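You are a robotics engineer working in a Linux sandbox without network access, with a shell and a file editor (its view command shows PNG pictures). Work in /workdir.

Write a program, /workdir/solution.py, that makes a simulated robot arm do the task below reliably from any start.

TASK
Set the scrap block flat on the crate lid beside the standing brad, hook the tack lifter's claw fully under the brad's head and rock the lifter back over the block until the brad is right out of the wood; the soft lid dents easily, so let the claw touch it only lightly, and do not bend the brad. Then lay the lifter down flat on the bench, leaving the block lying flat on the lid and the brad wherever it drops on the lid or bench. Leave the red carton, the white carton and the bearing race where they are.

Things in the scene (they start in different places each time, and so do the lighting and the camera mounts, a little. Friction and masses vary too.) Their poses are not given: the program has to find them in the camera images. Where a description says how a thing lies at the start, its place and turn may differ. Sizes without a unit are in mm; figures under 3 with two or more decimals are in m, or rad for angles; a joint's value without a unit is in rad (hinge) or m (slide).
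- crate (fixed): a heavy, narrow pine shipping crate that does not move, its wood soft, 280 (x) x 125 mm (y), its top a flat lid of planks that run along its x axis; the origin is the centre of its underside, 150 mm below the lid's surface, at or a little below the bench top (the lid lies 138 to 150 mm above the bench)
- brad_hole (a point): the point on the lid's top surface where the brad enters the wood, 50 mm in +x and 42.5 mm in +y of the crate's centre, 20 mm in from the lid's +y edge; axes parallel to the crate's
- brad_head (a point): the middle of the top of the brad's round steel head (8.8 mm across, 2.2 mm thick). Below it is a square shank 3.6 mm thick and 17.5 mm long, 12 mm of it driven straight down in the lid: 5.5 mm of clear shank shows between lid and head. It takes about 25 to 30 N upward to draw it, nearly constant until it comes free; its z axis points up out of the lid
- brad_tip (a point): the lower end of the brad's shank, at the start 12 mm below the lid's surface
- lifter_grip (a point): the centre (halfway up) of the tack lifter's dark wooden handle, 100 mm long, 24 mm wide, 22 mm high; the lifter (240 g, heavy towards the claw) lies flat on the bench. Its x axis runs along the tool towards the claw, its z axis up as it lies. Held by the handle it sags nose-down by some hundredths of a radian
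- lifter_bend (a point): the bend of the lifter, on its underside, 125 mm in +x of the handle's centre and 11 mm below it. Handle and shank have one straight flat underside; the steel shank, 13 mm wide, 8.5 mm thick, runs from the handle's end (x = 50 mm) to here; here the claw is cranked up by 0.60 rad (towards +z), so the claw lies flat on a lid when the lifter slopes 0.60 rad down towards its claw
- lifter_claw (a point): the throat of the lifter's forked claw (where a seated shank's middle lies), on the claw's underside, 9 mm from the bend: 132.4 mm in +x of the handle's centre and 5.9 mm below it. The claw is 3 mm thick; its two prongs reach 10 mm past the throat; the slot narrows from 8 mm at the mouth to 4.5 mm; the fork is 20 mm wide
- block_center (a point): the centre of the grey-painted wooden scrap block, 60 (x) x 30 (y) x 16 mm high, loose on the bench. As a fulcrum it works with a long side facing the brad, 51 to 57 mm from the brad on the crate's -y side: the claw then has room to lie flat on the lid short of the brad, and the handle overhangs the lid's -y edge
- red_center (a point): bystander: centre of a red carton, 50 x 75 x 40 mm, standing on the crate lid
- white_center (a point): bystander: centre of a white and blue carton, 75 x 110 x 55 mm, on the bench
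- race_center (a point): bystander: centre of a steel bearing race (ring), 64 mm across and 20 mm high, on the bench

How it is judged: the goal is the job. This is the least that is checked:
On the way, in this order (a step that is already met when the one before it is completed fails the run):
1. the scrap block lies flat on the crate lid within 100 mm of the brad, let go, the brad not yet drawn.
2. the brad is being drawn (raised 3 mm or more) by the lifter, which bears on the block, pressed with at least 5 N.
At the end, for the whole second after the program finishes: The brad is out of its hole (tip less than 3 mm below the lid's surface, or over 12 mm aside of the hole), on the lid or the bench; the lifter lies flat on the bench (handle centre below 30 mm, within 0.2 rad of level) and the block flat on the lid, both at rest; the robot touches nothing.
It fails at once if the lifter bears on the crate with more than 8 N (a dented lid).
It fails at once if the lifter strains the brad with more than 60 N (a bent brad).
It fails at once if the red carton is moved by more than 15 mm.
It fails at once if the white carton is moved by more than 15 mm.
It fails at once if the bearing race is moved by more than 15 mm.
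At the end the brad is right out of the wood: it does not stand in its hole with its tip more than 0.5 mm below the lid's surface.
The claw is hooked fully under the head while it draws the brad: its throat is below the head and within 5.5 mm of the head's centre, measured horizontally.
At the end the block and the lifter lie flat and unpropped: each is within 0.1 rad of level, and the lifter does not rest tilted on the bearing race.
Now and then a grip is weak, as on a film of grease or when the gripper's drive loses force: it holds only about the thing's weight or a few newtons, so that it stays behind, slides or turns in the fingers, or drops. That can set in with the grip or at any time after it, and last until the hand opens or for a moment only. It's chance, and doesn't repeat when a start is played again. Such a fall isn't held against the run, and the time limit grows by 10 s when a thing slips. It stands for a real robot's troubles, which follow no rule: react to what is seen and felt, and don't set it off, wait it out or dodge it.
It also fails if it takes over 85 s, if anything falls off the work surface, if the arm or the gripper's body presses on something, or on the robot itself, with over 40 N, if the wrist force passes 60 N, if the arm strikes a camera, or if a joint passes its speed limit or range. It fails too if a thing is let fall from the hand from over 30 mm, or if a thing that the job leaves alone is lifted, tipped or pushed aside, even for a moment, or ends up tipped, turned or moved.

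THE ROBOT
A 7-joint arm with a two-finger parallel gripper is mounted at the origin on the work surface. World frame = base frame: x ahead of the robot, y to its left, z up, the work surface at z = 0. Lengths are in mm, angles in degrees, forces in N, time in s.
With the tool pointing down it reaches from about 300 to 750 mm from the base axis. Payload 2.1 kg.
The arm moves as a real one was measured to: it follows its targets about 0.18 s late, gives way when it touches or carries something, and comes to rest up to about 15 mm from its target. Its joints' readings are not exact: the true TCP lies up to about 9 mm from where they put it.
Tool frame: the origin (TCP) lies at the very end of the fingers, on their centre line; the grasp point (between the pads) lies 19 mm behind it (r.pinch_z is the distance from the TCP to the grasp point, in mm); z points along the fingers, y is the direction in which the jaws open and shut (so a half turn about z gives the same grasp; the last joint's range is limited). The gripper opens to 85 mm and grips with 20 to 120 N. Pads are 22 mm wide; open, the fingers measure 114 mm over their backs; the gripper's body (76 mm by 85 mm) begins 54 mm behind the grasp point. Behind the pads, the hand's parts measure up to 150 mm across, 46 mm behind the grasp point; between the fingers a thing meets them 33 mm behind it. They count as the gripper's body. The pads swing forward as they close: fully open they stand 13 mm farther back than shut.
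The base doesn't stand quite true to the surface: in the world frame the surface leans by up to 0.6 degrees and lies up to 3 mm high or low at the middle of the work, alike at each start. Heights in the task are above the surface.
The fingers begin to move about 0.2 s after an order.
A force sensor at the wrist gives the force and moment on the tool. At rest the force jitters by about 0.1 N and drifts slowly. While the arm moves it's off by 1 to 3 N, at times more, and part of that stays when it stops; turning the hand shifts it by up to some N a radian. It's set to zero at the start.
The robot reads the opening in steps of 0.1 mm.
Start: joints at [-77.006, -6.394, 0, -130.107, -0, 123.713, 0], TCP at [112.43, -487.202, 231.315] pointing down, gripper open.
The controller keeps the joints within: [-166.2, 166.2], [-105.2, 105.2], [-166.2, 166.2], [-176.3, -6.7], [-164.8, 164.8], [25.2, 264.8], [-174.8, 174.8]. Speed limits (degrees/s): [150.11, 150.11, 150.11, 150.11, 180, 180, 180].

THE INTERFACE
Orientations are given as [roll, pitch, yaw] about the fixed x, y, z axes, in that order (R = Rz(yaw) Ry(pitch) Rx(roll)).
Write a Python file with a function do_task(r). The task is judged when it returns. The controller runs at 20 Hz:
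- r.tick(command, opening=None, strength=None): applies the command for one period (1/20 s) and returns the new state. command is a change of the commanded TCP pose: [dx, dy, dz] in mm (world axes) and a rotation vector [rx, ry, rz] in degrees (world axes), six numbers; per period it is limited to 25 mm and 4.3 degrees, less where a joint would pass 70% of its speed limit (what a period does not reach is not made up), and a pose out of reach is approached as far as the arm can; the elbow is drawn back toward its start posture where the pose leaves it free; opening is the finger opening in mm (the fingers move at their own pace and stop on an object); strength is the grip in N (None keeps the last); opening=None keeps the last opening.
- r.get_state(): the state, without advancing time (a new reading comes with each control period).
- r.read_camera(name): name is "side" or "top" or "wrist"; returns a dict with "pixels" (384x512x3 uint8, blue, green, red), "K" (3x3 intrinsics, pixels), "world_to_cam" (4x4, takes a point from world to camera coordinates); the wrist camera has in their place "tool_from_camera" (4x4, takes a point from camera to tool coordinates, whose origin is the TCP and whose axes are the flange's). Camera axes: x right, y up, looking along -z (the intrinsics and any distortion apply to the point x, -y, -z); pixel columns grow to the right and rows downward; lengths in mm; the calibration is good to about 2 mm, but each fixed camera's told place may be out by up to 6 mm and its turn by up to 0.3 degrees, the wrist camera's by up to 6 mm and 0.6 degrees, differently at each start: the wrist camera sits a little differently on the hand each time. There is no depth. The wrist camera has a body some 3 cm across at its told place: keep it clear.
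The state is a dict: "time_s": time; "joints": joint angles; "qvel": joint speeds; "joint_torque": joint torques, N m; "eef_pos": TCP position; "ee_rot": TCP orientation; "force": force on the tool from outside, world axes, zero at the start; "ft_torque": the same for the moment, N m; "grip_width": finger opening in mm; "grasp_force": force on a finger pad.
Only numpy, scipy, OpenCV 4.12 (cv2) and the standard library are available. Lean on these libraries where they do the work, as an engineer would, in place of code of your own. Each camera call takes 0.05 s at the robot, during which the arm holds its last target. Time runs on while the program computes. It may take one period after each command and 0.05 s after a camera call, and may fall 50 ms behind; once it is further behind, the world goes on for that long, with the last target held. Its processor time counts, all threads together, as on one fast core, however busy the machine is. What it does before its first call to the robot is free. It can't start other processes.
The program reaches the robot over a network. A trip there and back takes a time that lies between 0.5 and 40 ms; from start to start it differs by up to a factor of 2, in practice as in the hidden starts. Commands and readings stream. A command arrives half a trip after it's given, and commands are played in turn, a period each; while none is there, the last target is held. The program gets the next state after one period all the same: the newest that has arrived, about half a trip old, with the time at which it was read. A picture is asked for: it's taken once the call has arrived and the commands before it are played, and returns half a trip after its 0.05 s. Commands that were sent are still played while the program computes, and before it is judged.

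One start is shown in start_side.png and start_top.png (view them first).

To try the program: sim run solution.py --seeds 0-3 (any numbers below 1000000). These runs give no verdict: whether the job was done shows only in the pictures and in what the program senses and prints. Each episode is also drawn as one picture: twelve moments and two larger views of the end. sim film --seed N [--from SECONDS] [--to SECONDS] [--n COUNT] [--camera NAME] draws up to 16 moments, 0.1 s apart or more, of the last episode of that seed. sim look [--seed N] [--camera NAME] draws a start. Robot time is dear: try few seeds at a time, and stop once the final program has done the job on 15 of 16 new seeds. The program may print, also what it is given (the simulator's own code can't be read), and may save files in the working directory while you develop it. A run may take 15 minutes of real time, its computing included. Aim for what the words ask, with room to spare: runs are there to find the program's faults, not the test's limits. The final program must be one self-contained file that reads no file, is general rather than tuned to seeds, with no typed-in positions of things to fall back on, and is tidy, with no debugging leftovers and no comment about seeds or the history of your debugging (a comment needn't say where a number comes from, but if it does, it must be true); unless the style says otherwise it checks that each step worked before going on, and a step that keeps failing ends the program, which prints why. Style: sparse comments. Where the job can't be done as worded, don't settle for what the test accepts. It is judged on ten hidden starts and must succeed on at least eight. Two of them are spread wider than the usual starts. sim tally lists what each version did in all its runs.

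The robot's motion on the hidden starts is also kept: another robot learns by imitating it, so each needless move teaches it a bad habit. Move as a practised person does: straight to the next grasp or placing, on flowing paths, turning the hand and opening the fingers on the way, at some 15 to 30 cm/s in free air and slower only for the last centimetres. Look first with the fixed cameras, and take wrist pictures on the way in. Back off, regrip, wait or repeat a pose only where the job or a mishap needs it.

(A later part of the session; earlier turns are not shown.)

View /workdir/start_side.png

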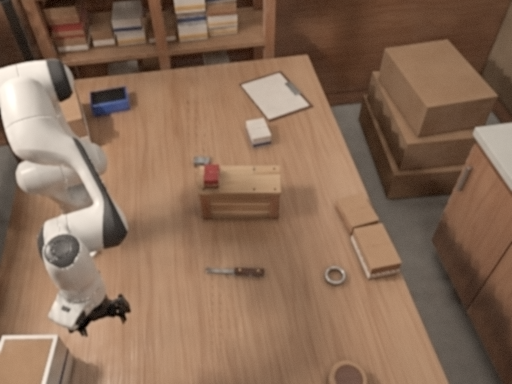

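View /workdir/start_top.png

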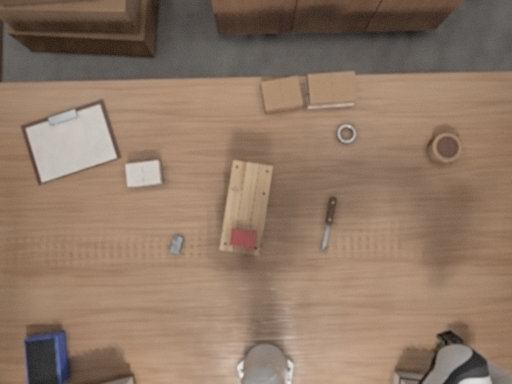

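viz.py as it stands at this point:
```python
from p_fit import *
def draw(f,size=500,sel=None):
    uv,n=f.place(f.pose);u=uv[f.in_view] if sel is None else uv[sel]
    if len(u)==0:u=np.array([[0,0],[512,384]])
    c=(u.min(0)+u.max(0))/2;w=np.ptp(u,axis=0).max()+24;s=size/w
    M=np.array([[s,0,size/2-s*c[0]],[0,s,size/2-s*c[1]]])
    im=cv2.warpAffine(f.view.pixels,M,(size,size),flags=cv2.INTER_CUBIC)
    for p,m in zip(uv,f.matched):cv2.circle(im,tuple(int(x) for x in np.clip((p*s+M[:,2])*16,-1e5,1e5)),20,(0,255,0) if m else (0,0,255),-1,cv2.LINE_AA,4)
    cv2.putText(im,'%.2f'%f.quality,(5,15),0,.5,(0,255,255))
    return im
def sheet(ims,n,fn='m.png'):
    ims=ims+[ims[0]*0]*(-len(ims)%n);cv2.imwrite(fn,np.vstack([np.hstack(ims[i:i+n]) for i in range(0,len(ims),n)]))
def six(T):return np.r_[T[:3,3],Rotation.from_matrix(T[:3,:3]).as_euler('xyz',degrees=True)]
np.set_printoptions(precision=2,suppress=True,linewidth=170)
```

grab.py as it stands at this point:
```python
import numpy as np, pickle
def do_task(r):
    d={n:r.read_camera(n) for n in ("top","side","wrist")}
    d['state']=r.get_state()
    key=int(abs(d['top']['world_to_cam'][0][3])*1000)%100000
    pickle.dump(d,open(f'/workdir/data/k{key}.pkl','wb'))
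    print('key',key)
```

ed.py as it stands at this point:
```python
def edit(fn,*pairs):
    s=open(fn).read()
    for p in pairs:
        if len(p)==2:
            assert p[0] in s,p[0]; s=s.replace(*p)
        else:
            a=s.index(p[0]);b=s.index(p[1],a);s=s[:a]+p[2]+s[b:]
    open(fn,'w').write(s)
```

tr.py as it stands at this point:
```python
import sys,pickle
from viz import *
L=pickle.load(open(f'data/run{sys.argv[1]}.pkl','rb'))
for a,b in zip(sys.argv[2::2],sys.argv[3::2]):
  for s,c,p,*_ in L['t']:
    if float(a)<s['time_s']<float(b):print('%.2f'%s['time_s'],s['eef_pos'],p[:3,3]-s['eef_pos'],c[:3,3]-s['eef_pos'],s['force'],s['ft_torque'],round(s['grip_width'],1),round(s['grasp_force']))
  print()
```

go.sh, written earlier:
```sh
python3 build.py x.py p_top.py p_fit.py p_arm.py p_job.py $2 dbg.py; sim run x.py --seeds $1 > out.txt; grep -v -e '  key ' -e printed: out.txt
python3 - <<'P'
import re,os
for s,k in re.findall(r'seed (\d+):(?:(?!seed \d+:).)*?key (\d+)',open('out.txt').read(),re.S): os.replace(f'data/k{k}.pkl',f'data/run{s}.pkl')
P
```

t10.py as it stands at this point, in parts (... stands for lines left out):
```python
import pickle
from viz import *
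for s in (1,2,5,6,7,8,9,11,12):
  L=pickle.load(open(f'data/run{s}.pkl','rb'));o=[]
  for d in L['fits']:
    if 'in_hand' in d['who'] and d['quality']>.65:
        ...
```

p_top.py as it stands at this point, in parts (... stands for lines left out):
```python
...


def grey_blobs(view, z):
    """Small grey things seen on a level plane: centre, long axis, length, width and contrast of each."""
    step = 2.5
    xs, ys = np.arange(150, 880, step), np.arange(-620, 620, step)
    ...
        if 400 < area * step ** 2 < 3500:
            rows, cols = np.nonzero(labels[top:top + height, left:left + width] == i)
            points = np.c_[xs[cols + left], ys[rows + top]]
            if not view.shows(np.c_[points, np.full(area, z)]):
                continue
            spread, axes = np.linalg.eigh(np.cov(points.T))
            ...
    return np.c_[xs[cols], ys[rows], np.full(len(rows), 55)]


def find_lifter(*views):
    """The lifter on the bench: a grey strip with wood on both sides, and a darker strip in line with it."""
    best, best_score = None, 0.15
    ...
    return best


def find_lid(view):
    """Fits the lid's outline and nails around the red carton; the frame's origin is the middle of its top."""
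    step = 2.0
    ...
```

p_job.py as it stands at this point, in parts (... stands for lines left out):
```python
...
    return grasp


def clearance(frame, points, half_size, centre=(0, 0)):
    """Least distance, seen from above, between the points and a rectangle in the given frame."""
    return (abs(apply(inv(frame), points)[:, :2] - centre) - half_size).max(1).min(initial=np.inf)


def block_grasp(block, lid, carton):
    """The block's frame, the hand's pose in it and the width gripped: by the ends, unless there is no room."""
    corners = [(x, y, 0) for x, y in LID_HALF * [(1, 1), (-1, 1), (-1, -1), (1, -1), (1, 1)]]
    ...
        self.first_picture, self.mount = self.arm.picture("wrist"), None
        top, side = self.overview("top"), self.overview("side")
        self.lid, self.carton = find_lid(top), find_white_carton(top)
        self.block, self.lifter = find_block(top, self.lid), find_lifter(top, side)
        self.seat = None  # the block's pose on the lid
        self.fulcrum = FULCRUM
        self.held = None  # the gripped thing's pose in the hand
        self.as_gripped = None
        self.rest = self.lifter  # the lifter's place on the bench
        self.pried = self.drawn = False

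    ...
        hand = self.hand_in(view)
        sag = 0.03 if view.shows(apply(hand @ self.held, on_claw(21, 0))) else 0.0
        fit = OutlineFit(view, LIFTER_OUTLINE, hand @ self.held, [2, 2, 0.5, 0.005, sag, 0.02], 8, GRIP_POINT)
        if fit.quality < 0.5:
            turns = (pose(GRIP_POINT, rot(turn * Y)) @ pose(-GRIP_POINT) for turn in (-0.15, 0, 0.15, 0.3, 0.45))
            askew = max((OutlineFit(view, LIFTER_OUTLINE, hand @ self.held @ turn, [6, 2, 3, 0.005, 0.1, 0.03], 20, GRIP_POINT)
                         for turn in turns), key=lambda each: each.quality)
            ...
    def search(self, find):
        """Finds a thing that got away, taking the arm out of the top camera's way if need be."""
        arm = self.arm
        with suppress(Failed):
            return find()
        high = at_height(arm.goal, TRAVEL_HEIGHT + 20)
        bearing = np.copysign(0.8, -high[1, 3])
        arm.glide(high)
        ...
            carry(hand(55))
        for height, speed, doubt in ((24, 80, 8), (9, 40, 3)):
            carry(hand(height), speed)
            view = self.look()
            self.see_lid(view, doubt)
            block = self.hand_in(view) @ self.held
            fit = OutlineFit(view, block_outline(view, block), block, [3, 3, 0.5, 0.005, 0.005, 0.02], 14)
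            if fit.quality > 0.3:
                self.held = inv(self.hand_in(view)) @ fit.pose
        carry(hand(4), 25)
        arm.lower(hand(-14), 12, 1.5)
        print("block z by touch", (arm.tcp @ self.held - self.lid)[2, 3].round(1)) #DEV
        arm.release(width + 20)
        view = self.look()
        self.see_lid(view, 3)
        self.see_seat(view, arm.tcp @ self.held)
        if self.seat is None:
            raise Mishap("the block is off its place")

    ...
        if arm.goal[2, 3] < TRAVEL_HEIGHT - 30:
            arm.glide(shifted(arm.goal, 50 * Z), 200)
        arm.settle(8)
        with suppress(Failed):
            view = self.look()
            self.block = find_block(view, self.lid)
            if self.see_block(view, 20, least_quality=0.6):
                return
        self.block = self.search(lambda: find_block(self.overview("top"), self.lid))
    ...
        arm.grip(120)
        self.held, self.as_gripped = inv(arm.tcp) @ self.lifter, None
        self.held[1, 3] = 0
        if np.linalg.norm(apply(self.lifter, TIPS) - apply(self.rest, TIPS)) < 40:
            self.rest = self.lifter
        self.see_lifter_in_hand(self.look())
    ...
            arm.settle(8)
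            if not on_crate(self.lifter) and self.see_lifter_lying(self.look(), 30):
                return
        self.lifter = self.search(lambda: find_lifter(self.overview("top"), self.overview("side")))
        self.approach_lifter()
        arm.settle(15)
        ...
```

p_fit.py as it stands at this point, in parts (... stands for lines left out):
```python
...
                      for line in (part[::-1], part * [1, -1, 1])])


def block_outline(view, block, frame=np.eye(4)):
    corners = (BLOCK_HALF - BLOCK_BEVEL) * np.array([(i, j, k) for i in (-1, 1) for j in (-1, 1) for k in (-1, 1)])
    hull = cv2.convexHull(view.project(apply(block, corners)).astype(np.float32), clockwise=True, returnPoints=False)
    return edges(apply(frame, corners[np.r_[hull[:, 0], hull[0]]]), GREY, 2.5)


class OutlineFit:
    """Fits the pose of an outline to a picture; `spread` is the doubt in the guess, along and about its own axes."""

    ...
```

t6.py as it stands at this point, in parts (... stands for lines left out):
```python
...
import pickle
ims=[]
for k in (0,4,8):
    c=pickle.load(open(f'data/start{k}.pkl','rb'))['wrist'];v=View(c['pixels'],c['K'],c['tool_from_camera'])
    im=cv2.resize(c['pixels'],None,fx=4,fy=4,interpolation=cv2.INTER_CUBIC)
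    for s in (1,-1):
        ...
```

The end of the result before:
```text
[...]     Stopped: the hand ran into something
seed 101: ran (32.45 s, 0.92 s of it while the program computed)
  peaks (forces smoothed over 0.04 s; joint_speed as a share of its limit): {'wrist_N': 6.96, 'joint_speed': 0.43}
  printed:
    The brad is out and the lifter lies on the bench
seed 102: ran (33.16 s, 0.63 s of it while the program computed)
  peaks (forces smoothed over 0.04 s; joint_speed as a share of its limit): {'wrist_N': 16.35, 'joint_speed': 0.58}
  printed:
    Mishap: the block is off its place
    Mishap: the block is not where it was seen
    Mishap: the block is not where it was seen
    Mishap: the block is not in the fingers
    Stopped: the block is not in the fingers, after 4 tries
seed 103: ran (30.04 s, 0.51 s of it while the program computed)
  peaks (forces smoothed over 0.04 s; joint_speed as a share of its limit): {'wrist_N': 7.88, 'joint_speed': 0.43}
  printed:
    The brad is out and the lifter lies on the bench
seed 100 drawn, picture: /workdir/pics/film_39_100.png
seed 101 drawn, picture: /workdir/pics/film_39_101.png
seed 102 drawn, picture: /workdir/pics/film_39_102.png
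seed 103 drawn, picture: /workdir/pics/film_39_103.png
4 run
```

```bash
cd /workdir; bash go.sh 100; bash go.sh 102; cat > pics.py <<'E'
import pickle,sys
from viz import *
ims=[]
for s,a,b in zip(*[iter(sys.argv[1:])]*3):
    L=pickle.load(open(f'data/run{s}.pkl','rb'))
    for n,p in enumerate(L['pics']):
        if float(a)<p[3]['time_s']<float(b):
            im=p[1]['pixels'].copy();F=[d for d in L['fits'] if d['n']==n];txt=''
            for w in {d['who'] for d in F}:
                d=max([d for d in F if d['who']==w],key=lambda d:d['quality']);uv=View(im,d['K'],d['cam']).project(apply(d['pose'],d['outline'][:,:3]));txt+=' %s %.2f'%(d['who'],d['quality']);print(s,p[3]['time_s'],w,round(d['quality'],2),six(d['args'][0]),six(d['pose']))
                for u,m in zip(uv,d['matched']):cv2.circle(im,tuple(int(x) for x in u.round()),1,(0,255,0) if m else (0,0,255),-1)
            cv2.putText(im,'%s %.1f '%(s,p[3]['time_s'])+txt,(4,370),0,.5,(0,255,255),1);ims.append(im)
sheet(ims,4)
E
python3 pics.py 100 0.1 20 102 0.1 12.5
```

View /workdir/m.png

View /workdir/pics/film_39_102.png

```text
seed 100: ran (43.03 s, 0.78 s of it while the program computed)
  peaks (forces smoothed over 0.04 s; joint_speed as a share of its limit): {'wrist_N': 26.17, 'joint_speed': 0.44}
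    block z by touch 7.3
    seat -0.3 40.1 0.003 0.92
    Mishap: the lifter is not where it was seen
    held [ 0.2 -0.2  0.2] [-94.5   0.7  44.8] 0.447 0.86 21.1
    held [ 0.7 -0.2  0.1] [-93.4   1.2  46. ] 0.461 0.59 21.1
    held [0.6 0.1 0. ] [-94.    1.1  44.9] 0.45 0.58 21.1
    held [ 0.6  0.2 -0. ] [-94.    1.   44.8] 0.449 0.67 21.1
    touch 27.0833 [ 0.4 -7.1 -0.2]
    held [0.3 0.4 0.1] [-94.2   0.9  45. ] 0.45 0.62 21.1
    seated 29.3 14.5 [ 0.5 -0.1 -0.5] [ 0.  0. -1.] [-0.5 -1.8  2. ]
    held [0.4 0.1 0. ] [-94.5   0.8  44.2] 0.442 0.75 21.1
    pried 31.7667 [-1.8  2.5 16.6]
    slot 0.1 0.39
    Mishap: the hand ran into something
    Stopped: the hand ran into something
seed 100 drawn, picture: /workdir/pics/film_40_100.png
1 run
seed 102: ran (34.18 s, 0.66 s of it while the program computed)
  peaks (forces smoothed over 0.04 s; joint_speed as a share of its limit): {'wrist_N': 14.58, 'joint_speed': 0.45}
    block z by touch 1.0
    seat -2.8 33.8 -0.011 0.57
    Mishap: the block is off its place
    Mishap: the block is not where it was seen
    Mishap: the block is not where it was seen
    Mishap: the block is not in the fingers
    Stopped: the block is not in the fingers, after 4 tries
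seed 102 drawn, picture: /workdir/pics/film_41_102.png
1 run
100 4.525 calibrate_mount 0.99 [0. 0. 0. 0. 0. 0.] [ 3.2   1.6  -1.29  0.13  0.17  0.22]
100 4.525 see_block 0.71 [397.77 272.45   8.     0.     0.     4.48] [405.51 282.2    8.54  -0.02  -0.01   6.43]
100 5.0 see_block 0.92 [405.51 282.2    8.54   0.     0.     6.43] [404.   283.69  11.47   0.08   0.     6.87]
100 8.2167 see_lid 0.57 [569.54 128.   144.     0.     0.   -13.  ] [577.77 132.92 147.11   0.01  -0.01 -12.61]
100 8.2167 place_block 0.88 [611.18 110.11 198.24  -0.24   0.44 -12.53] [611.15 109.73 198.43  -0.21   0.33 -13.05]
100 8.6833 see_lid 0.59 [577.77 132.92 147.13   0.     0.   -12.61] [575.73 134.22 147.55   0.22  -0.06 -12.31]
100 8.6833 place_block 0.91 [619.24 105.85 177.14  -0.    -0.19 -13.37] [619.38 106.01 177.34  -0.01  -0.28 -13.45]
100 10.1 see_lid 0.58 [575.73 134.22 147.77   0.     0.   -12.31] [576.54 135.21 147.54   0.04  -0.09 -12.7 ]
100 10.1 see_seat 0.92 [622.97 111.64 155.65   0.     0.   -12.4 ] [622.97 111.78 155.64   0.01  -0.01 -12.53]
100 15.2167 see_lifter_lying 0.19 [374.63 255.86  11.     0.     0.   -15.72] [384.61 240.39  14.61  -0.    -0.01 -14.38]
100 15.7 see_lifter_lying 0.26 [374.63 255.86  11.     0.     0.   -15.72] [375.55 247.02   9.8   -0.     0.01 -17.12]
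100 16.5 see_lifter_lying 0.26 [374.63 255.86  11.     0.     0.   -15.72] [388.35 247.51  16.72  -0.    -0.02 -20.54]
102 4.5083 calibrate_mount 0.96 [0. 0. 0. 0. 0. 0.] [-2.95  1.74  4.55  0.09  0.05  0.08]
102 4.5083 see_block 0.61 [395.61 272.72   8.     0.     0.    24.86] [398.01 268.3    9.17   0.    -0.    26.07]
102 4.9333 see_block 0.65 [398.01 268.3    9.17   0.     0.    26.07] [396.72 268.97   9.7    0.01  -0.01  26.05]
102 8.1417 see_lid 0.6 [460.37  42.97 144.     0.     0.    -6.  ] [460.51  35.35 152.33  -0.06   0.05  -5.03]
102 8.1417 place_block 0.39 [505.27  34.03 199.49   0.23   0.36  -4.91] [504.55  34.32 199.46   0.24   0.32  -5.06]
102 8.4 see_lid 0.61 [460.51  35.35 152.25   0.     0.    -5.03] [460.01  36.53 152.07  -0.08   0.03  -5.  ]
102 8.4 place_block 0.39 [510.1   27.99 184.72   0.13   0.15  -5.97] [509.58  23.   184.76   0.12   0.17  -5.5 ]
102 10.6083 see_lid 0.54 [460.01  36.53 151.99   0.     0.    -5.  ] [459.25  37.03 151.88  -0.01   0.03  -4.95]
102 10.6083 see_seat 0.57 [510.01  20.73 159.85   0.     0.    -4.87] [510.78  26.23 159.84   0.     0.    -5.61]
102 11.3167 see_block 0.56 [511.23  24.08 159.85   0.     0.   175.13] [510.48  21.2  160.9    0.     0.01 174.62]
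```

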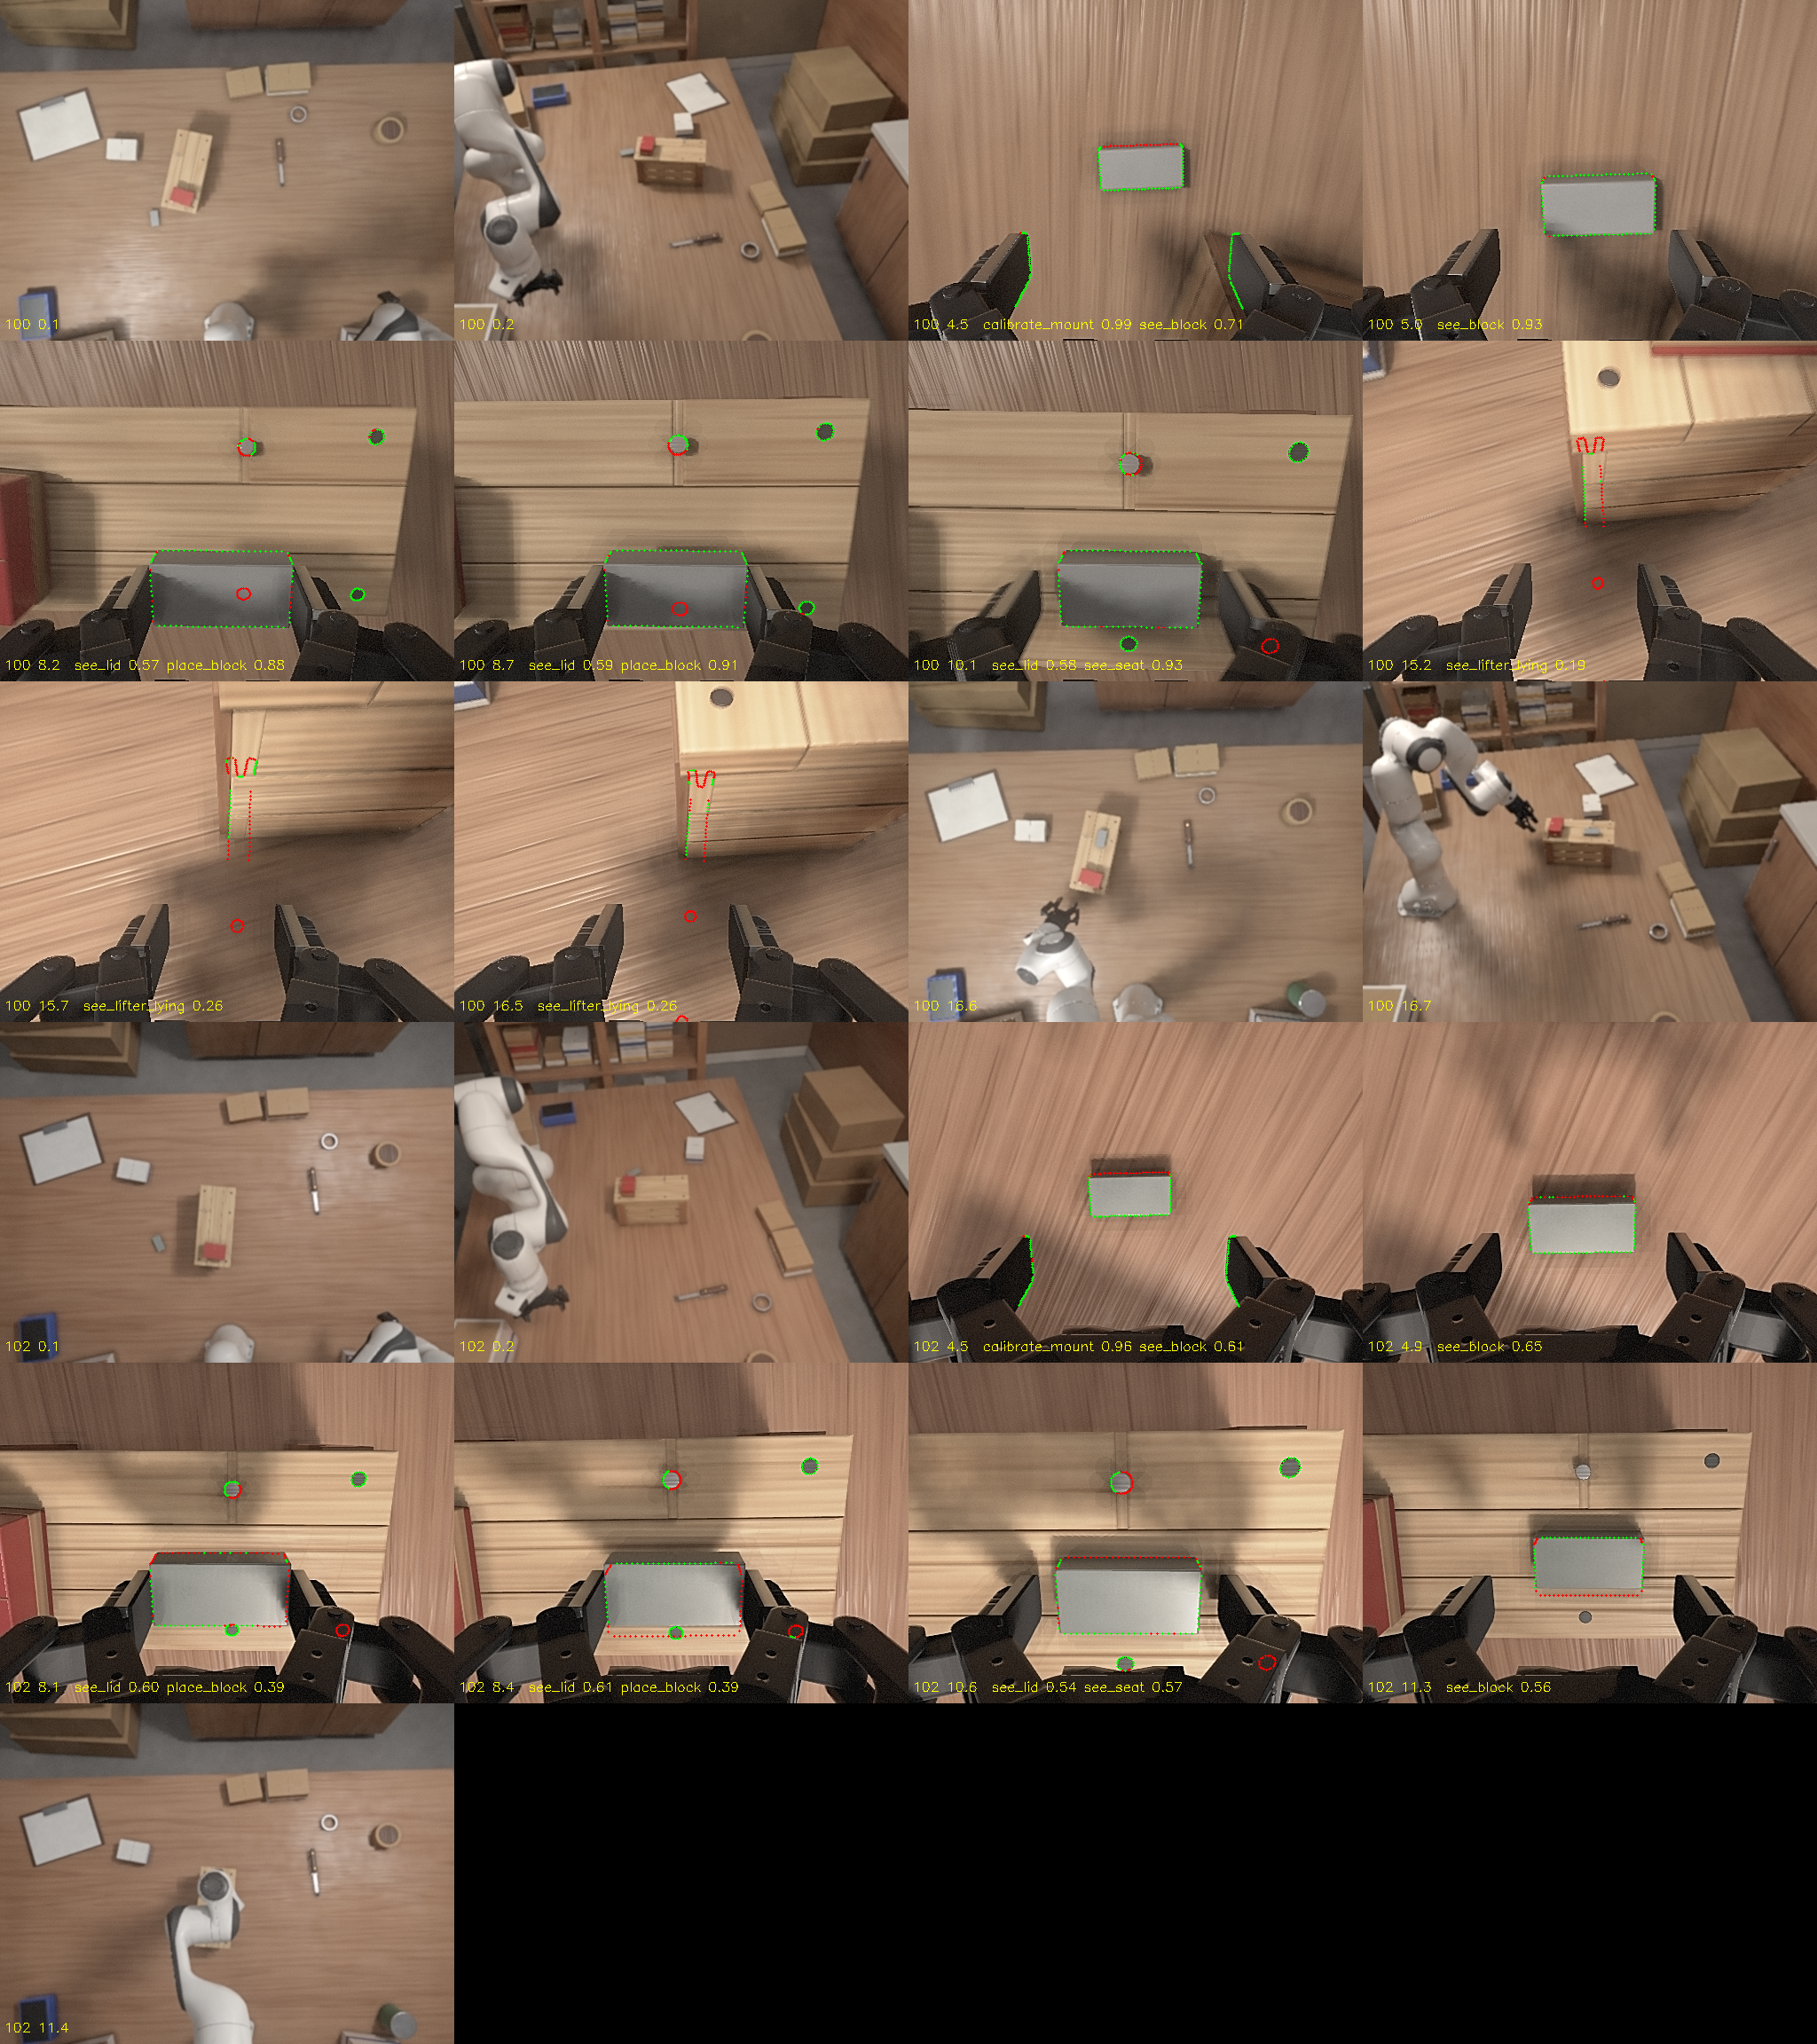

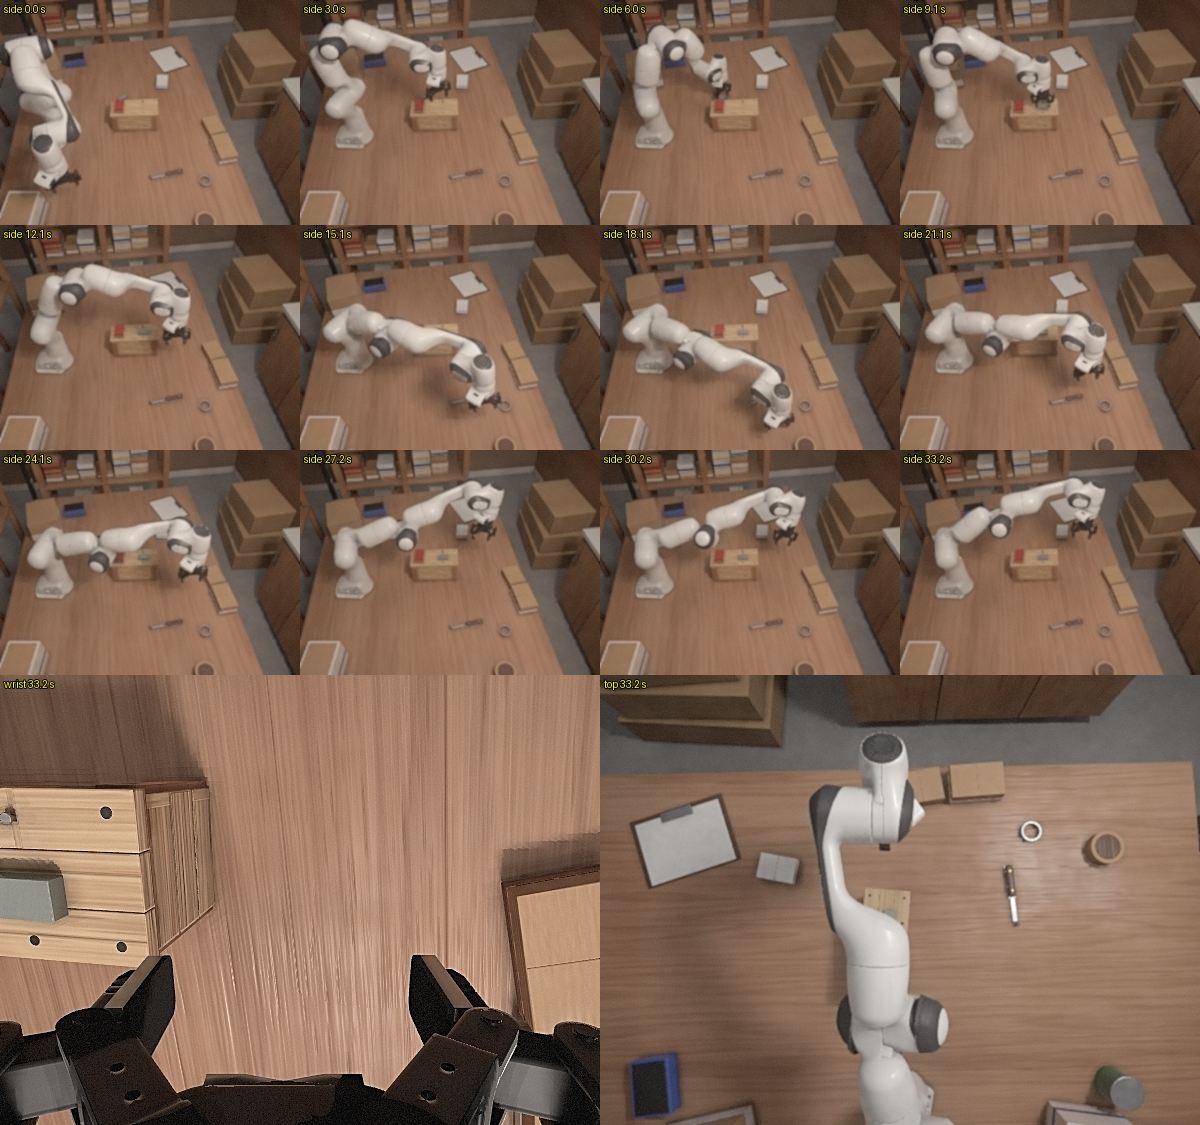

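```bash
cd /workdir; sim run grab.py --seeds 100-139 > out.txt; python3 - <<'E'
import re,os
for s,k in re.findall(r'seed (\d+):.*?key (\d+)',open('out.txt').read(),re.S): os.rename(f'data/k{k}.pkl',f'data/start{s}.pkl')
from ed import edit
edit('p_top.py',("def find_lifter","def find_lid",'''def match_lifter(view, guess, slack):
    """Slides a guess along its axis: the best score for a grey strip with a darker one behind it, and its pose."""
    along, across = np.arange(-70, 170, 2.0), np.arange(-26, 27, 2.0)
    flat = view.rectify(guess, np.arange(-70 - slack, 170 + slack, 2.0), across)
    contrasts = [flat[side * across > 17].mean(0) - flat[abs(across) < 7].mean(0) for side in (1, -1)]
    grey = np.correlate(np.minimum(*map(warmth, contrasts)), (abs(along - 94) < 44) / 44)
    dark = np.correlate(np.clip(np.mean(contrasts, (0, 2)), -0.2, 0.6), (abs(along) < 50) / 50)
    score = np.where(grey > 0.1, 0.5 * dark + grey, 0)
    return score.max(), guess @ pose((2.0 * score.argmax() - slack) * X)


def find_lifter(lid, top, side):
    """The lifter on the bench, where the two fixed cameras agree on it best."""
    best, best_score = None, 0.24
    for view, other, weight in ((top, side, 1.0), (side, top, 0.85)):
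        for centre, axis, length, width, _ in grey_blobs(view, 8):
            if not (55 < length < 230 and width < 26):
                continue
            for x, y in (axis, -axis):
                score, lifter = match_lifter(view, flat_pose(*centre, 11, np.arctan2(y, x)) @ pose(-94 * X), 60)
                if score > 0 and clearance(lid, apply(lifter, [-40 * X, 40 * X, BEND]), LID_HALF) > 0:
                    score += max(match_lifter(other, lifter @ pose(off * Y), 20)[0] for off in range(-18, 19, 4))
                    if weight * score > best_score:
                        best, best_score = lifter, weight * score
    if best is None:
        raise Failed("the lifter is not in sight, lying flat")
    return best


'''),("            if not view.shows(np.c_[points, np.full(area, z)]):","            if np.linalg.norm(points.mean(0)) > 800 or not view.shows(np.c_[points, np.full(area, z)]):"),
('"""Small grey things seen','"""Small grey things within reach, seen'))
s=open('p_job.py').read();a=s.index("def clearance");b=s.index("def block_grasp")
edit('p_base.py',("LINKS = ",s[a:b]+"LINKS = "));edit('p_job.py',(s[a:b],""),("find_lifter(top, side)","find_lifter(self.lid, top, side)"),('find_lifter(self.overview','find_lifter(self.lid, self.overview'),
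("self.rest = self.lifter  #","self.rest = None  #"),("        if np.linalg.norm(apply(self.lifter, TIPS) - apply(self.rest","        if self.rest is None or np.linalg.norm(apply(self.lifter, TIPS) - apply(self.rest"),
("        if fit.quality < 0.5:\n            turns","        if fit.quality < (0.5 if sag else 0.35):\n            turns"),
("""        with suppress(Failed):
            view = self.look()
""","""        view = self.look()
        if self.see_block(view, 30, least_quality=0.5):
            return
        with suppress(Failed):
"""),("least_quality=0.6","least_quality=0.5"))
edit('p_fit.py',("    return edges(apply(frame, corners","class OutlineFit","""    ring = np.r_[hull[:, 0], hull[0]]
    outer = [set(pair) for pair in zip(ring, ring[1:])]
    inner = [pair for pair in ([1, 5], [5, 7], [7, 3], [3, 1]) if set(pair) not in outer]
    corners = apply(frame, corners)
    return np.vstack([edges(corners[ring], GREY, 2.5)] + [edges(corners[pair], SHADED, 2.5) for pair in inner])


"""),("STEEL","SHADED"),("frame=np.eye(4)):\n",'frame=np.eye(4)):\n    """The block\'s silhouette and the remaining edges of its top."""\n'),("SHADED","GREY_OR_CONTRAST"))
E
cat > t11.py <<'E'
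import pickle,glob,re
from viz import *
from p_job import *
ims=[]
for k in list(range(16))+list(range(100,140)):
    d=pickle.load(open(f'data/start{k}.pkl','rb'));v,sd=[View(c['pixels'],c['K'],inv(c['world_to_cam'])) for c in (d['top'],d['side'])]
    C=find_lid(v);b=find_block(v,C);l=find_lifter(C,v,sd);w=find_white_carton(v)
    mis=sorted(abs(x[2]-58)/10+abs(x[3]-29)/5+max(0,.3-x[4])*10 for x in grey_blobs(v,12))[:2]
    fr,g,wd=block_grasp(b,C,w)
    print(k,*[np.r_[T[:2,3],np.degrees(yaw_of(T))].round() for T in (fr,l,C)],np.array(mis),'%.2f %.2f'%(match_lifter(v,l,4)[0],np.arcsin(lifter_grasp(l)[0,2])),wd,round(clearance(fr@g,w,(20,32+wd/2))),round(clearance(C,[b[:3,3]],LID_HALF)),int((w[:,1]<500).sum()))
    f=lambda T,xs,ys:np.exp(v.rectify(T,xs,ys))-8
    ims.append(cv2.resize(np.vstack([f(C,np.arange(-160,160),np.arange(80,-80,-1)),np.hstack([f(l,np.arange(-70,170),np.arange(30,-30,-1)),f(b,np.arange(-40,40),np.arange(30,-30,-1))])]),None,fx=.7,fy=.7).clip(0,255).astype(np.uint8))
sheet(ims,8)
for s in (1,2,3,4,5,6,7,8,9,10,11,12,13,100,102):
  L=pickle.load(open(f'data/run{s}.pkl','rb'));print(s,round(min(x[0]['grasp_force'] for x in L['t'] if 7<x[0]['time_s']<9.4)),end=': ')
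  for d in [d for d in L['fits'] if d['who'] in('see_block','place_block','see_seat')][:6]:
        v=View(d['px'],d['K'],d['cam']);f=OutlineFit(v,block_outline(v,d['args'][0]),*d['args']);print('%.2f>%.2f(%.1f,%.1f)'%(d['quality'],f.quality,*(inv(d['pose'])@f.pose)[1:3,3]),end=' ')
  print()
E
python3 t11.py; python3 tr.py 102 9.3 10.5
```

View /workdir/m.png

```text
0 [548. 346. -13.] [ 593. -183. -174.] [521. 126. -14.] [0.42 2.4 ] 0.39 0.58 60 7 157 1174
1 [332. 367.   5.] [ 539. -252.  161.] [561. 252.  13.] [0.27 4.92] 0.35 0.58 60 105 101 1137
2 [546. 430.  -9.] [ 527. -240. -171.] [613.  93. -12.] [0.65 2.26] 0.29 0.58 60 24 253 1209
3 [528. 313. -17.] [ 632. -311. -156.] [422. 149.   2.] [0.33 5.24] 0.35 0.52 30 32 98 1261
4 [516. 303.  17.] [ 541. -189.  175.] [506. 170. -12.] [0.39 3.  ] 0.37 0.58 60 23 69 1179
5 [333. 336. -18.] [ 473. -258. -160.] [520.  55.  -7.] [0.76 3.82] 0.37 0.58 60 246 193 1156
6 [379. 300.  10.] [ 583. -125. -142.] [530. 119.  -3.] [0.24 5.19] 0.31 0.58 60 182 110 1159
7 [440. 231.  11.] [ 609. -219. -163.] [598.  71.  -8.] [0.2  5.65] 0.46 0.58 60 81 74 1142
8 [351. 294.  -3.] [ 609. -387. -173.] [493. 134.   8.] [0.5  4.71] 0.42 0.38 60 238 116 1246
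9 [448. 419.   9.] [ 540. -166. -172.] [502. 133.   8.] [0.72 5.04] 0.35 0.58 60 71 228 1091
10 [376. 265.   5.] [ 501. -262. -159.] [493.  94. -10.] [0.51 4.48] 0.29 0.58 60 139 86 1145
11 [413. 235.  11.] [ 452. -364.  177.] [487.  34. -13.] [0.43 4.65] 0.34 0.58 60 187 116 1225
12 [497. 427. -26.] [ 620. -360.  178.] [432. 214.  -9.] [0.59 4.8 ] 0.28 0.36 60 75 158 1138
13 [482. 376.   5.] [ 535. -366.  175.] [534.  44.  -7.] [0.8  4.04] 0.27 0.58 60 78 261 1139
14 [549. 410.   2.] [ 641. -184.  176.] [527. 177.  10.] [0.47 4.35] 0.35 0.52 60 30 163 1151
15 [389. 291.  15.] [ 521. -233. -167.] [497.  71. -13.] [0.47 4.71] 0.36 0.58 60 148 128 1116
100 [398. 272.   4.] [ 653. -222. -177.] [570. 128. -13.] [0.55 5.49] 0.25 0.46 60 165 60 1288
101 [561. 395. -12.] [ 603. -322. -178.] [569. 117.   3.] [0.63 5.32] 0.36 0.50 60 7 216 1157
102 [396. 273.  25.] [ 639. -345. -175.] [460.  43.  -6.] [0.26 5.15] 0.33 0.34 60 169 159 1145
103 [382. 313.  17.] [ 564. -262.  143.] [463.  24.  10.] [0.5  5.47] 0.35 0.58 60 124 237 1077
104 [507. 295.  -9.] [ 624. -239. -179.] [649.  40. -11.] [0.4  4.47] 0.36 0.54 60 20 161 1114
105 [489. 344.  20.] [ 558. -305. -177.] [490. 100.   0.] [0.17 5.19] 0.35 0.58 60 59 182 1125
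106 [406. 285.  29.] [ 592. -257.  151.] [622. 150.  -1.] [0.46 4.78] 0.36 0.58 60 141 79 1196
107 [429. 234.   3.] [ 491. -387. -176.] [512. 136.   7.] [0.56 2.58] 0.44 0.58 60 129 44 1264
108 [414. 233.   5.] [ 506. -399.  147.] [597.  21.  -4.] [0.17 4.27] 0.33 0.58 60 136 135 1218
109 [496. 283.  -3.] [ 522. -406. -166.] [545.  32.  -5.] [0.38 4.82] 0.43 0.58 60 94 183 1278
110 [379. 234.  -3.] [ 515. -161. -172.] [524.  98.   0.] [0.09 4.55] 0.29 0.58 60 149 73 1221
111 [510. 261. 130.] [ 509. -206. -163.] [583.  63.   4.] [0.3 5.3] 0.35 0.58 60 71 140 1290
112 [451. 331.  -3.] [ 652. -302.  163.] [580.  67. -14.] [0.31 2.36] 0.33 0.34 60 68 162 1160
113 [411. 427.  38.] [ 502. -148. -149.] [626. 213.   3.] [0.43 4.32] 0.28 0.58 60 154 162 1255
114 [536. 273. -24.] [ 532. -390. -164.] [548. -21.   6.] [0.44 5.97] 0.30 0.58 60 35 231 1920
115 [470. 273.   9.] [ 501. -410.  169.] [518. 104.   9.] [0.86 5.27] 0.45 0.58 60 49 112 1090
116 [540. 412. -18.] [ 582. -287.  154.] [613. 205.  13.] [0.89 4.89] 0.30 0.58 60 35 156 1113
117 [356. 390. -25.] [ 605. -267. -154.] [464. 219.  -4.] [0.4  3.79] 0.36 0.58 60 214 101 1117
118 [437. 425.  27.] [ 635. -236. -172.] [568. 251.  -8.] [0.53 2.35] 0.27 0.52 60 118 92 1088
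119 [459. 353.  11.] [ 542. -322.  159.] [602. 162. -10.] [0.28 4.81] 0.43 0.58 60 126 101 1145
120 [501. 261.  -0.] [ 481. -364.  153.] [480.  62.   4.] [0.21 5.47] 0.34 0.58 60 18 135 1237
121 [431. 317. 139.] [ 545. -332.  179.] [622.  98.   2.] [0.61 5.37] 0.33 0.58 60 129 163 1214
122 [401. 310. -32.] [ 517. -267.  174.] [447. 164.  -9.] [0.29 1.66] 0.31 0.58 60 109 75 1214
123 [585. 382.  -5.] [ 599. -386. -179.] [630. 186.  -9.] [0.46 4.75] 0.35 0.40 60 58 124 1191
124 [550. 333. -16.] [ 612. -300. -168.] [621. 216.   7.] [0.33 4.47] 0.48 0.54 60 59 62 1067
125 [510. 359.  19.] [ 497. -299.  137.] [639. 116.  -9.] [1.01 5.29] 0.33 0.58 60 39 157 1173
126 [397. 232.   9.] [ 631. -175. -176.] [571. 111.  14.] [0.18 5.61] 0.34 0.58 60 186 97 1160
127 [483. 401.  36.] [ 534. -215.  170.] [620.  93.  12.] [0.31 4.52] 0.46 0.58 60 89 268 1080
128 [561. 197. -27.] [ 593. -333.  148.] [586.  29.  -3.] [0.45 5.37] 0.36 0.46 60 117 104 1219
129 [445. 266.  -7.] [ 491. -148. -149.] [545. 116.  12.] [0.49 4.39] 0.36 0.58 60 73 105 1185
130 [411. 354.  13.] [ 473. -336.  170.] [456.  77.  -2.] [0.94 5.09] 0.00 0.58 60 126 213 1131
131 [518. 351.  -2.] [ 599. -328.  147.] [601. 214. -10.] [0.22 4.6 ] 0.34 0.46 60 48 58 1246
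132 [468. 294. -28.] [ 544. -159.  172.] [513. 180.  11.] [0.24 4.62] 0.33 0.58 60 104 58 1279
133 [378. 388.  29.] [ 475. -285.  165.] [556.  71.   2.] [1.2  5.17] 0.29 0.58 60 147 260 1132
134 [341. 290.  24.] [ 610. -379.  157.] [500. 112.   8.] [0.38 3.51] 0.34 0.34 60 178 136 1249
135 [576. 287.   6.] [ 540. -333.  168.] [440.  99.  14.] [0.39 4.79] 0.31 0.58 60 16 87 1231
136 [490. 366. -16.] [ 487. -225. -165.] [597.   3.  -4.] [0.33 5.34] 0.28 0.58 60 59 292 1131
137 [447. 443.  23.] [ 458. -376.  174.] [460.  57.   4.] [0.26 5.05] 0.35 0.58 60 92 323 1145
138 [376. 355.  36.] [ 540. -195.  170.] [472.  75.  13.] [0.27 5.34] 0.24 0.58 60 136 232 1952
139 [585. 272. -20.] [ 600. -145.  169.] [485.  58. -12.] [0.54 1.82] 0.29 0.58 60 26 168 1221
1 10: 0.97>0.95(0.3,0.5) 0.99>0.98(0.3,0.3) 0.86>0.85(0.1,0.1) 0.81>0.83(0.1,0.1) 0.97>0.76(0.0,0.0) 
2 45: 0.99>0.97(0.3,0.5) 0.99>0.97(0.2,0.2) 0.94>0.97(0.1,0.1) 0.93>0.91(0.2,0.2) 0.94>0.86(0.1,0.0) 
3 40: 0.45>0.40(0.0,1.2) 0.45>0.36(0.1,1.8) 0.79>0.41(-0.6,-0.1) 
4 45: 0.80>0.79(1.1,2.0) 0.83>0.72(1.0,1.8) 0.48>0.87(0.5,0.1) 
5 45: 0.90>0.93(0.2,0.5) 0.94>0.91(0.2,0.3) 0.75>0.83(0.0,0.0) 0.81>0.85(0.1,0.1) 0.94>0.83(0.1,0.0) 
6 44: 0.51>0.67(2.8,7.4) 0.57>0.62(0.9,1.3) 0.56>0.53(0.1,0.2) 0.57>0.59(0.2,0.2) 0.78>0.66(-0.0,-0.0) 0.55>0.59(-0.0,0.0) 
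7 0: 0.59>0.65(0.5,1.1) 0.64>0.71(0.3,0.4) 0.61>0.68(0.5,1.0) 0.65>0.71(0.4,0.6) 0.80>0.72(0.0,0.1) 0.79>0.73(0.0,0.1) 
8 44: 0.57>0.74(0.7,1.4) 0.86>0.90(0.1,0.2) 0.56>0.61(0.6,0.6) 0.50>0.62(0.2,0.3) 0.81>0.82(0.2,0.0) 
9 45: 0.93>0.93(0.2,0.4) 0.96>0.97(0.1,0.1) 0.96>0.93(0.1,-0.0) 0.90>0.96(0.1,0.0) 0.99>0.94(0.1,0.0) 0.51>0.52(1.3,0.0) 
10 9: 0.96>0.94(0.3,0.5) 0.97>0.95(0.2,0.3) 0.84>0.81(0.0,0.0) 0.74>0.73(0.2,0.2) 0.94>0.82(0.1,0.0) 
11 44: 0.85>0.85(0.7,1.2) 0.99>0.97(0.2,0.2) 0.75>0.53(0.8,0.9) 0.54>0.57(0.0,0.0) 0.95>0.86(-0.0,-0.0) 
12 45: 0.71>0.77(0.5,1.0) 0.80>0.84(0.0,0.0) 0.51>0.47(-1.5,-1.5) 0.62>0.67(-0.3,-0.4) 0.89>0.87(0.0,-0.0) 
13 44: 0.97>0.97(0.3,0.4) 0.99>0.97(0.2,0.2) 0.96>0.96(0.2,0.1) 0.95>0.95(0.1,0.1) 0.94>0.93(0.1,0.0) 0.82>0.80(0.2,-0.0) 
100 44: 0.71>0.66(1.1,2.3) 0.93>0.92(0.3,0.4) 0.88>0.90(0.1,0.1) 0.91>0.93(0.1,0.0) 0.93>0.76(0.1,-0.0) 
102 5: 0.61>0.73(0.9,1.8) 0.65>0.73(0.4,0.6) 0.39>0.55(0.5,0.6) 0.39>0.45(5.6,0.5) 0.57>0.63(-0.1,0.0) 0.56>0.73(-4.3,0.3) 
9.35 [510.05  24.45 156.02] [-0.09  0.23 -0.47] [-0.27 -1.63 -4.66] [0.08 0.06 0.23] [-0.01 -0.04  0.  ] 59.9 5
9.40 [510.    24.44 155.38] [-0.05  0.24 -0.43] [-0.1  -1.5  -4.58] [ 0.15  0.18 -0.28] [-0.01 -0.03  0.  ] 59.9 5
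9.45 [509.96  24.44 154.77] [-0.    0.24 -0.42] [-0.06 -1.36 -4.58] [ 0.2   0.16 -0.57] [-0.02 -0.04 -0.  ] 59.9 5
9.50 [509.94  24.44 154.18] [ 0.02  0.24 -0.43] [ 0.01 -1.32 -4.62] [ 0.15 -0.26 -0.19] [-0.01 -0.03  0.  ] 59.9 5
9.55 [509.93  24.48 153.67] [ 0.03  0.2  -0.52] [ 0.13 -1.26 -4.67] [-0.29  0.04  0.54] [-0.02  0.02 -0.  ] 59.9 5
9.60 [509.94  24.56 153.31] [ 0.02  0.12 -0.76] [ 0.1  -1.44 -5.11] [-0.26  0.02  0.41] [-0.02  0.04 -0.  ] 59.9 5
9.65 [509.95  24.65 153.01] [ 0.    0.03 -1.05] [ 0.14 -1.48 -5.61] [-0.32 -0.    0.82] [-0.03  0.05 -0.  ] 59.9 5
9.70 [509.97  24.74 152.69] [-0.01 -0.06 -1.33] [ 0.18 -1.75 -5.94] [-0.27  0.13  0.65] [-0.02  0.04 -0.01] 59.9 5
9.75 [509.98  24.82 152.27] [-0.02 -0.14 -1.52] [ 0.29 -1.91 -6.13] [-0.31  0.24  0.7 ] [-0.01  0.03  0.01] 59.9 5
9.80 [509.99  24.88 151.77] [-0.03 -0.2  -1.62] [ 0.3  -2.18 -6.1 ] [-0.38  0.54  0.5 ] [-0.01  0.04  0.  ] 59.9 5
9.85 [510.    24.92 151.19] [-0.04 -0.24 -1.63] [ 0.25 -2.14 -6.12] [-0.51  0.21  0.92] [-0.    0.05  0.  ] 59.9 5
9.90 [510.    24.94 150.56] [-0.05 -0.26 -1.61] [ 0.26 -2.21 -6.02] [-0.4  -0.08  0.53] [-0.01  0.04  0.  ] 59.9 5
9.95 [510.01  24.95 149.91] [-0.05 -0.27 -1.56] [ 0.11 -2.34 -6.  ] [-0.52  0.1   0.34] [-0.    0.04  0.  ] 59.9 5
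10.00 [510.01  24.96 149.26] [-0.06 -0.28 -1.5 ] [ 0.09 -2.35 -5.9 ] [-0.33  0.26  0.65] [-0.01  0.05  0.  ] 59.9 5
10.05 [510.01  24.96 148.61] [-0.05 -0.28 -1.45] [ 0.08 -2.36 -5.82] [-0.79  0.5   1.07] [-0.    0.03  0.  ] 59.9 5
10.10 [510.54  24.97 148.54] [-0.58 -0.29 -1.99] [-0.7  -2.34 -6.46] [0.02 0.4  0.44] [ 0.   -0.04 -0.  ] 60.0 1
10.15 [510.84  24.95 148.47] [-0.88 -0.27 -2.52] [-1.44 -2.34 -7.56] [-0.11  0.29  1.1 ] [-0.01 -0.06  0.01] 60.0 2
10.20 [511.05  24.92 148.42] [-1.09 -0.24 -3.06] [-1.94 -2.36 -8.38] [-0.33  0.21  2.24] [-0.02 -0.04 -0.  ] 60.0 3
10.25 [511.18  24.91 148.39] [-0.13  0.02  0.03] [-1.43 -1.97  0.3 ] [-0.39  0.21  2.8 ] [-0.02 -0.03  0.  ] 59.9 4
10.30 [511.22  24.91 148.39] [-0.17  0.02  0.03] [-1.87 -1.84  1.31] [-0.34  0.13  2.52] [-0.04 -0.03 -0.  ] 59.9 4
10.35 [511.22  24.92 148.39] [-0.17  0.    0.03] [-1.85 -1.88  1.7 ] [-0.31 -0.12  2.63] [-0.08 -0.06 -0.01] 59.9 5
10.40 [511.23  24.92 148.39] [-0.18  0.    0.02] [-1.99 -1.95  1.91] [-0.13  0.03  2.33] [-0.08 -0.07 -0.  ] 59.9 5
10.45 [511.22  24.94 148.39] [-0.17 -0.01  0.03] [-1.96 -1.9   1.96] [-0.3   0.2  -0.34] [-0.01 -0.   -0.01] 64.6 0
```

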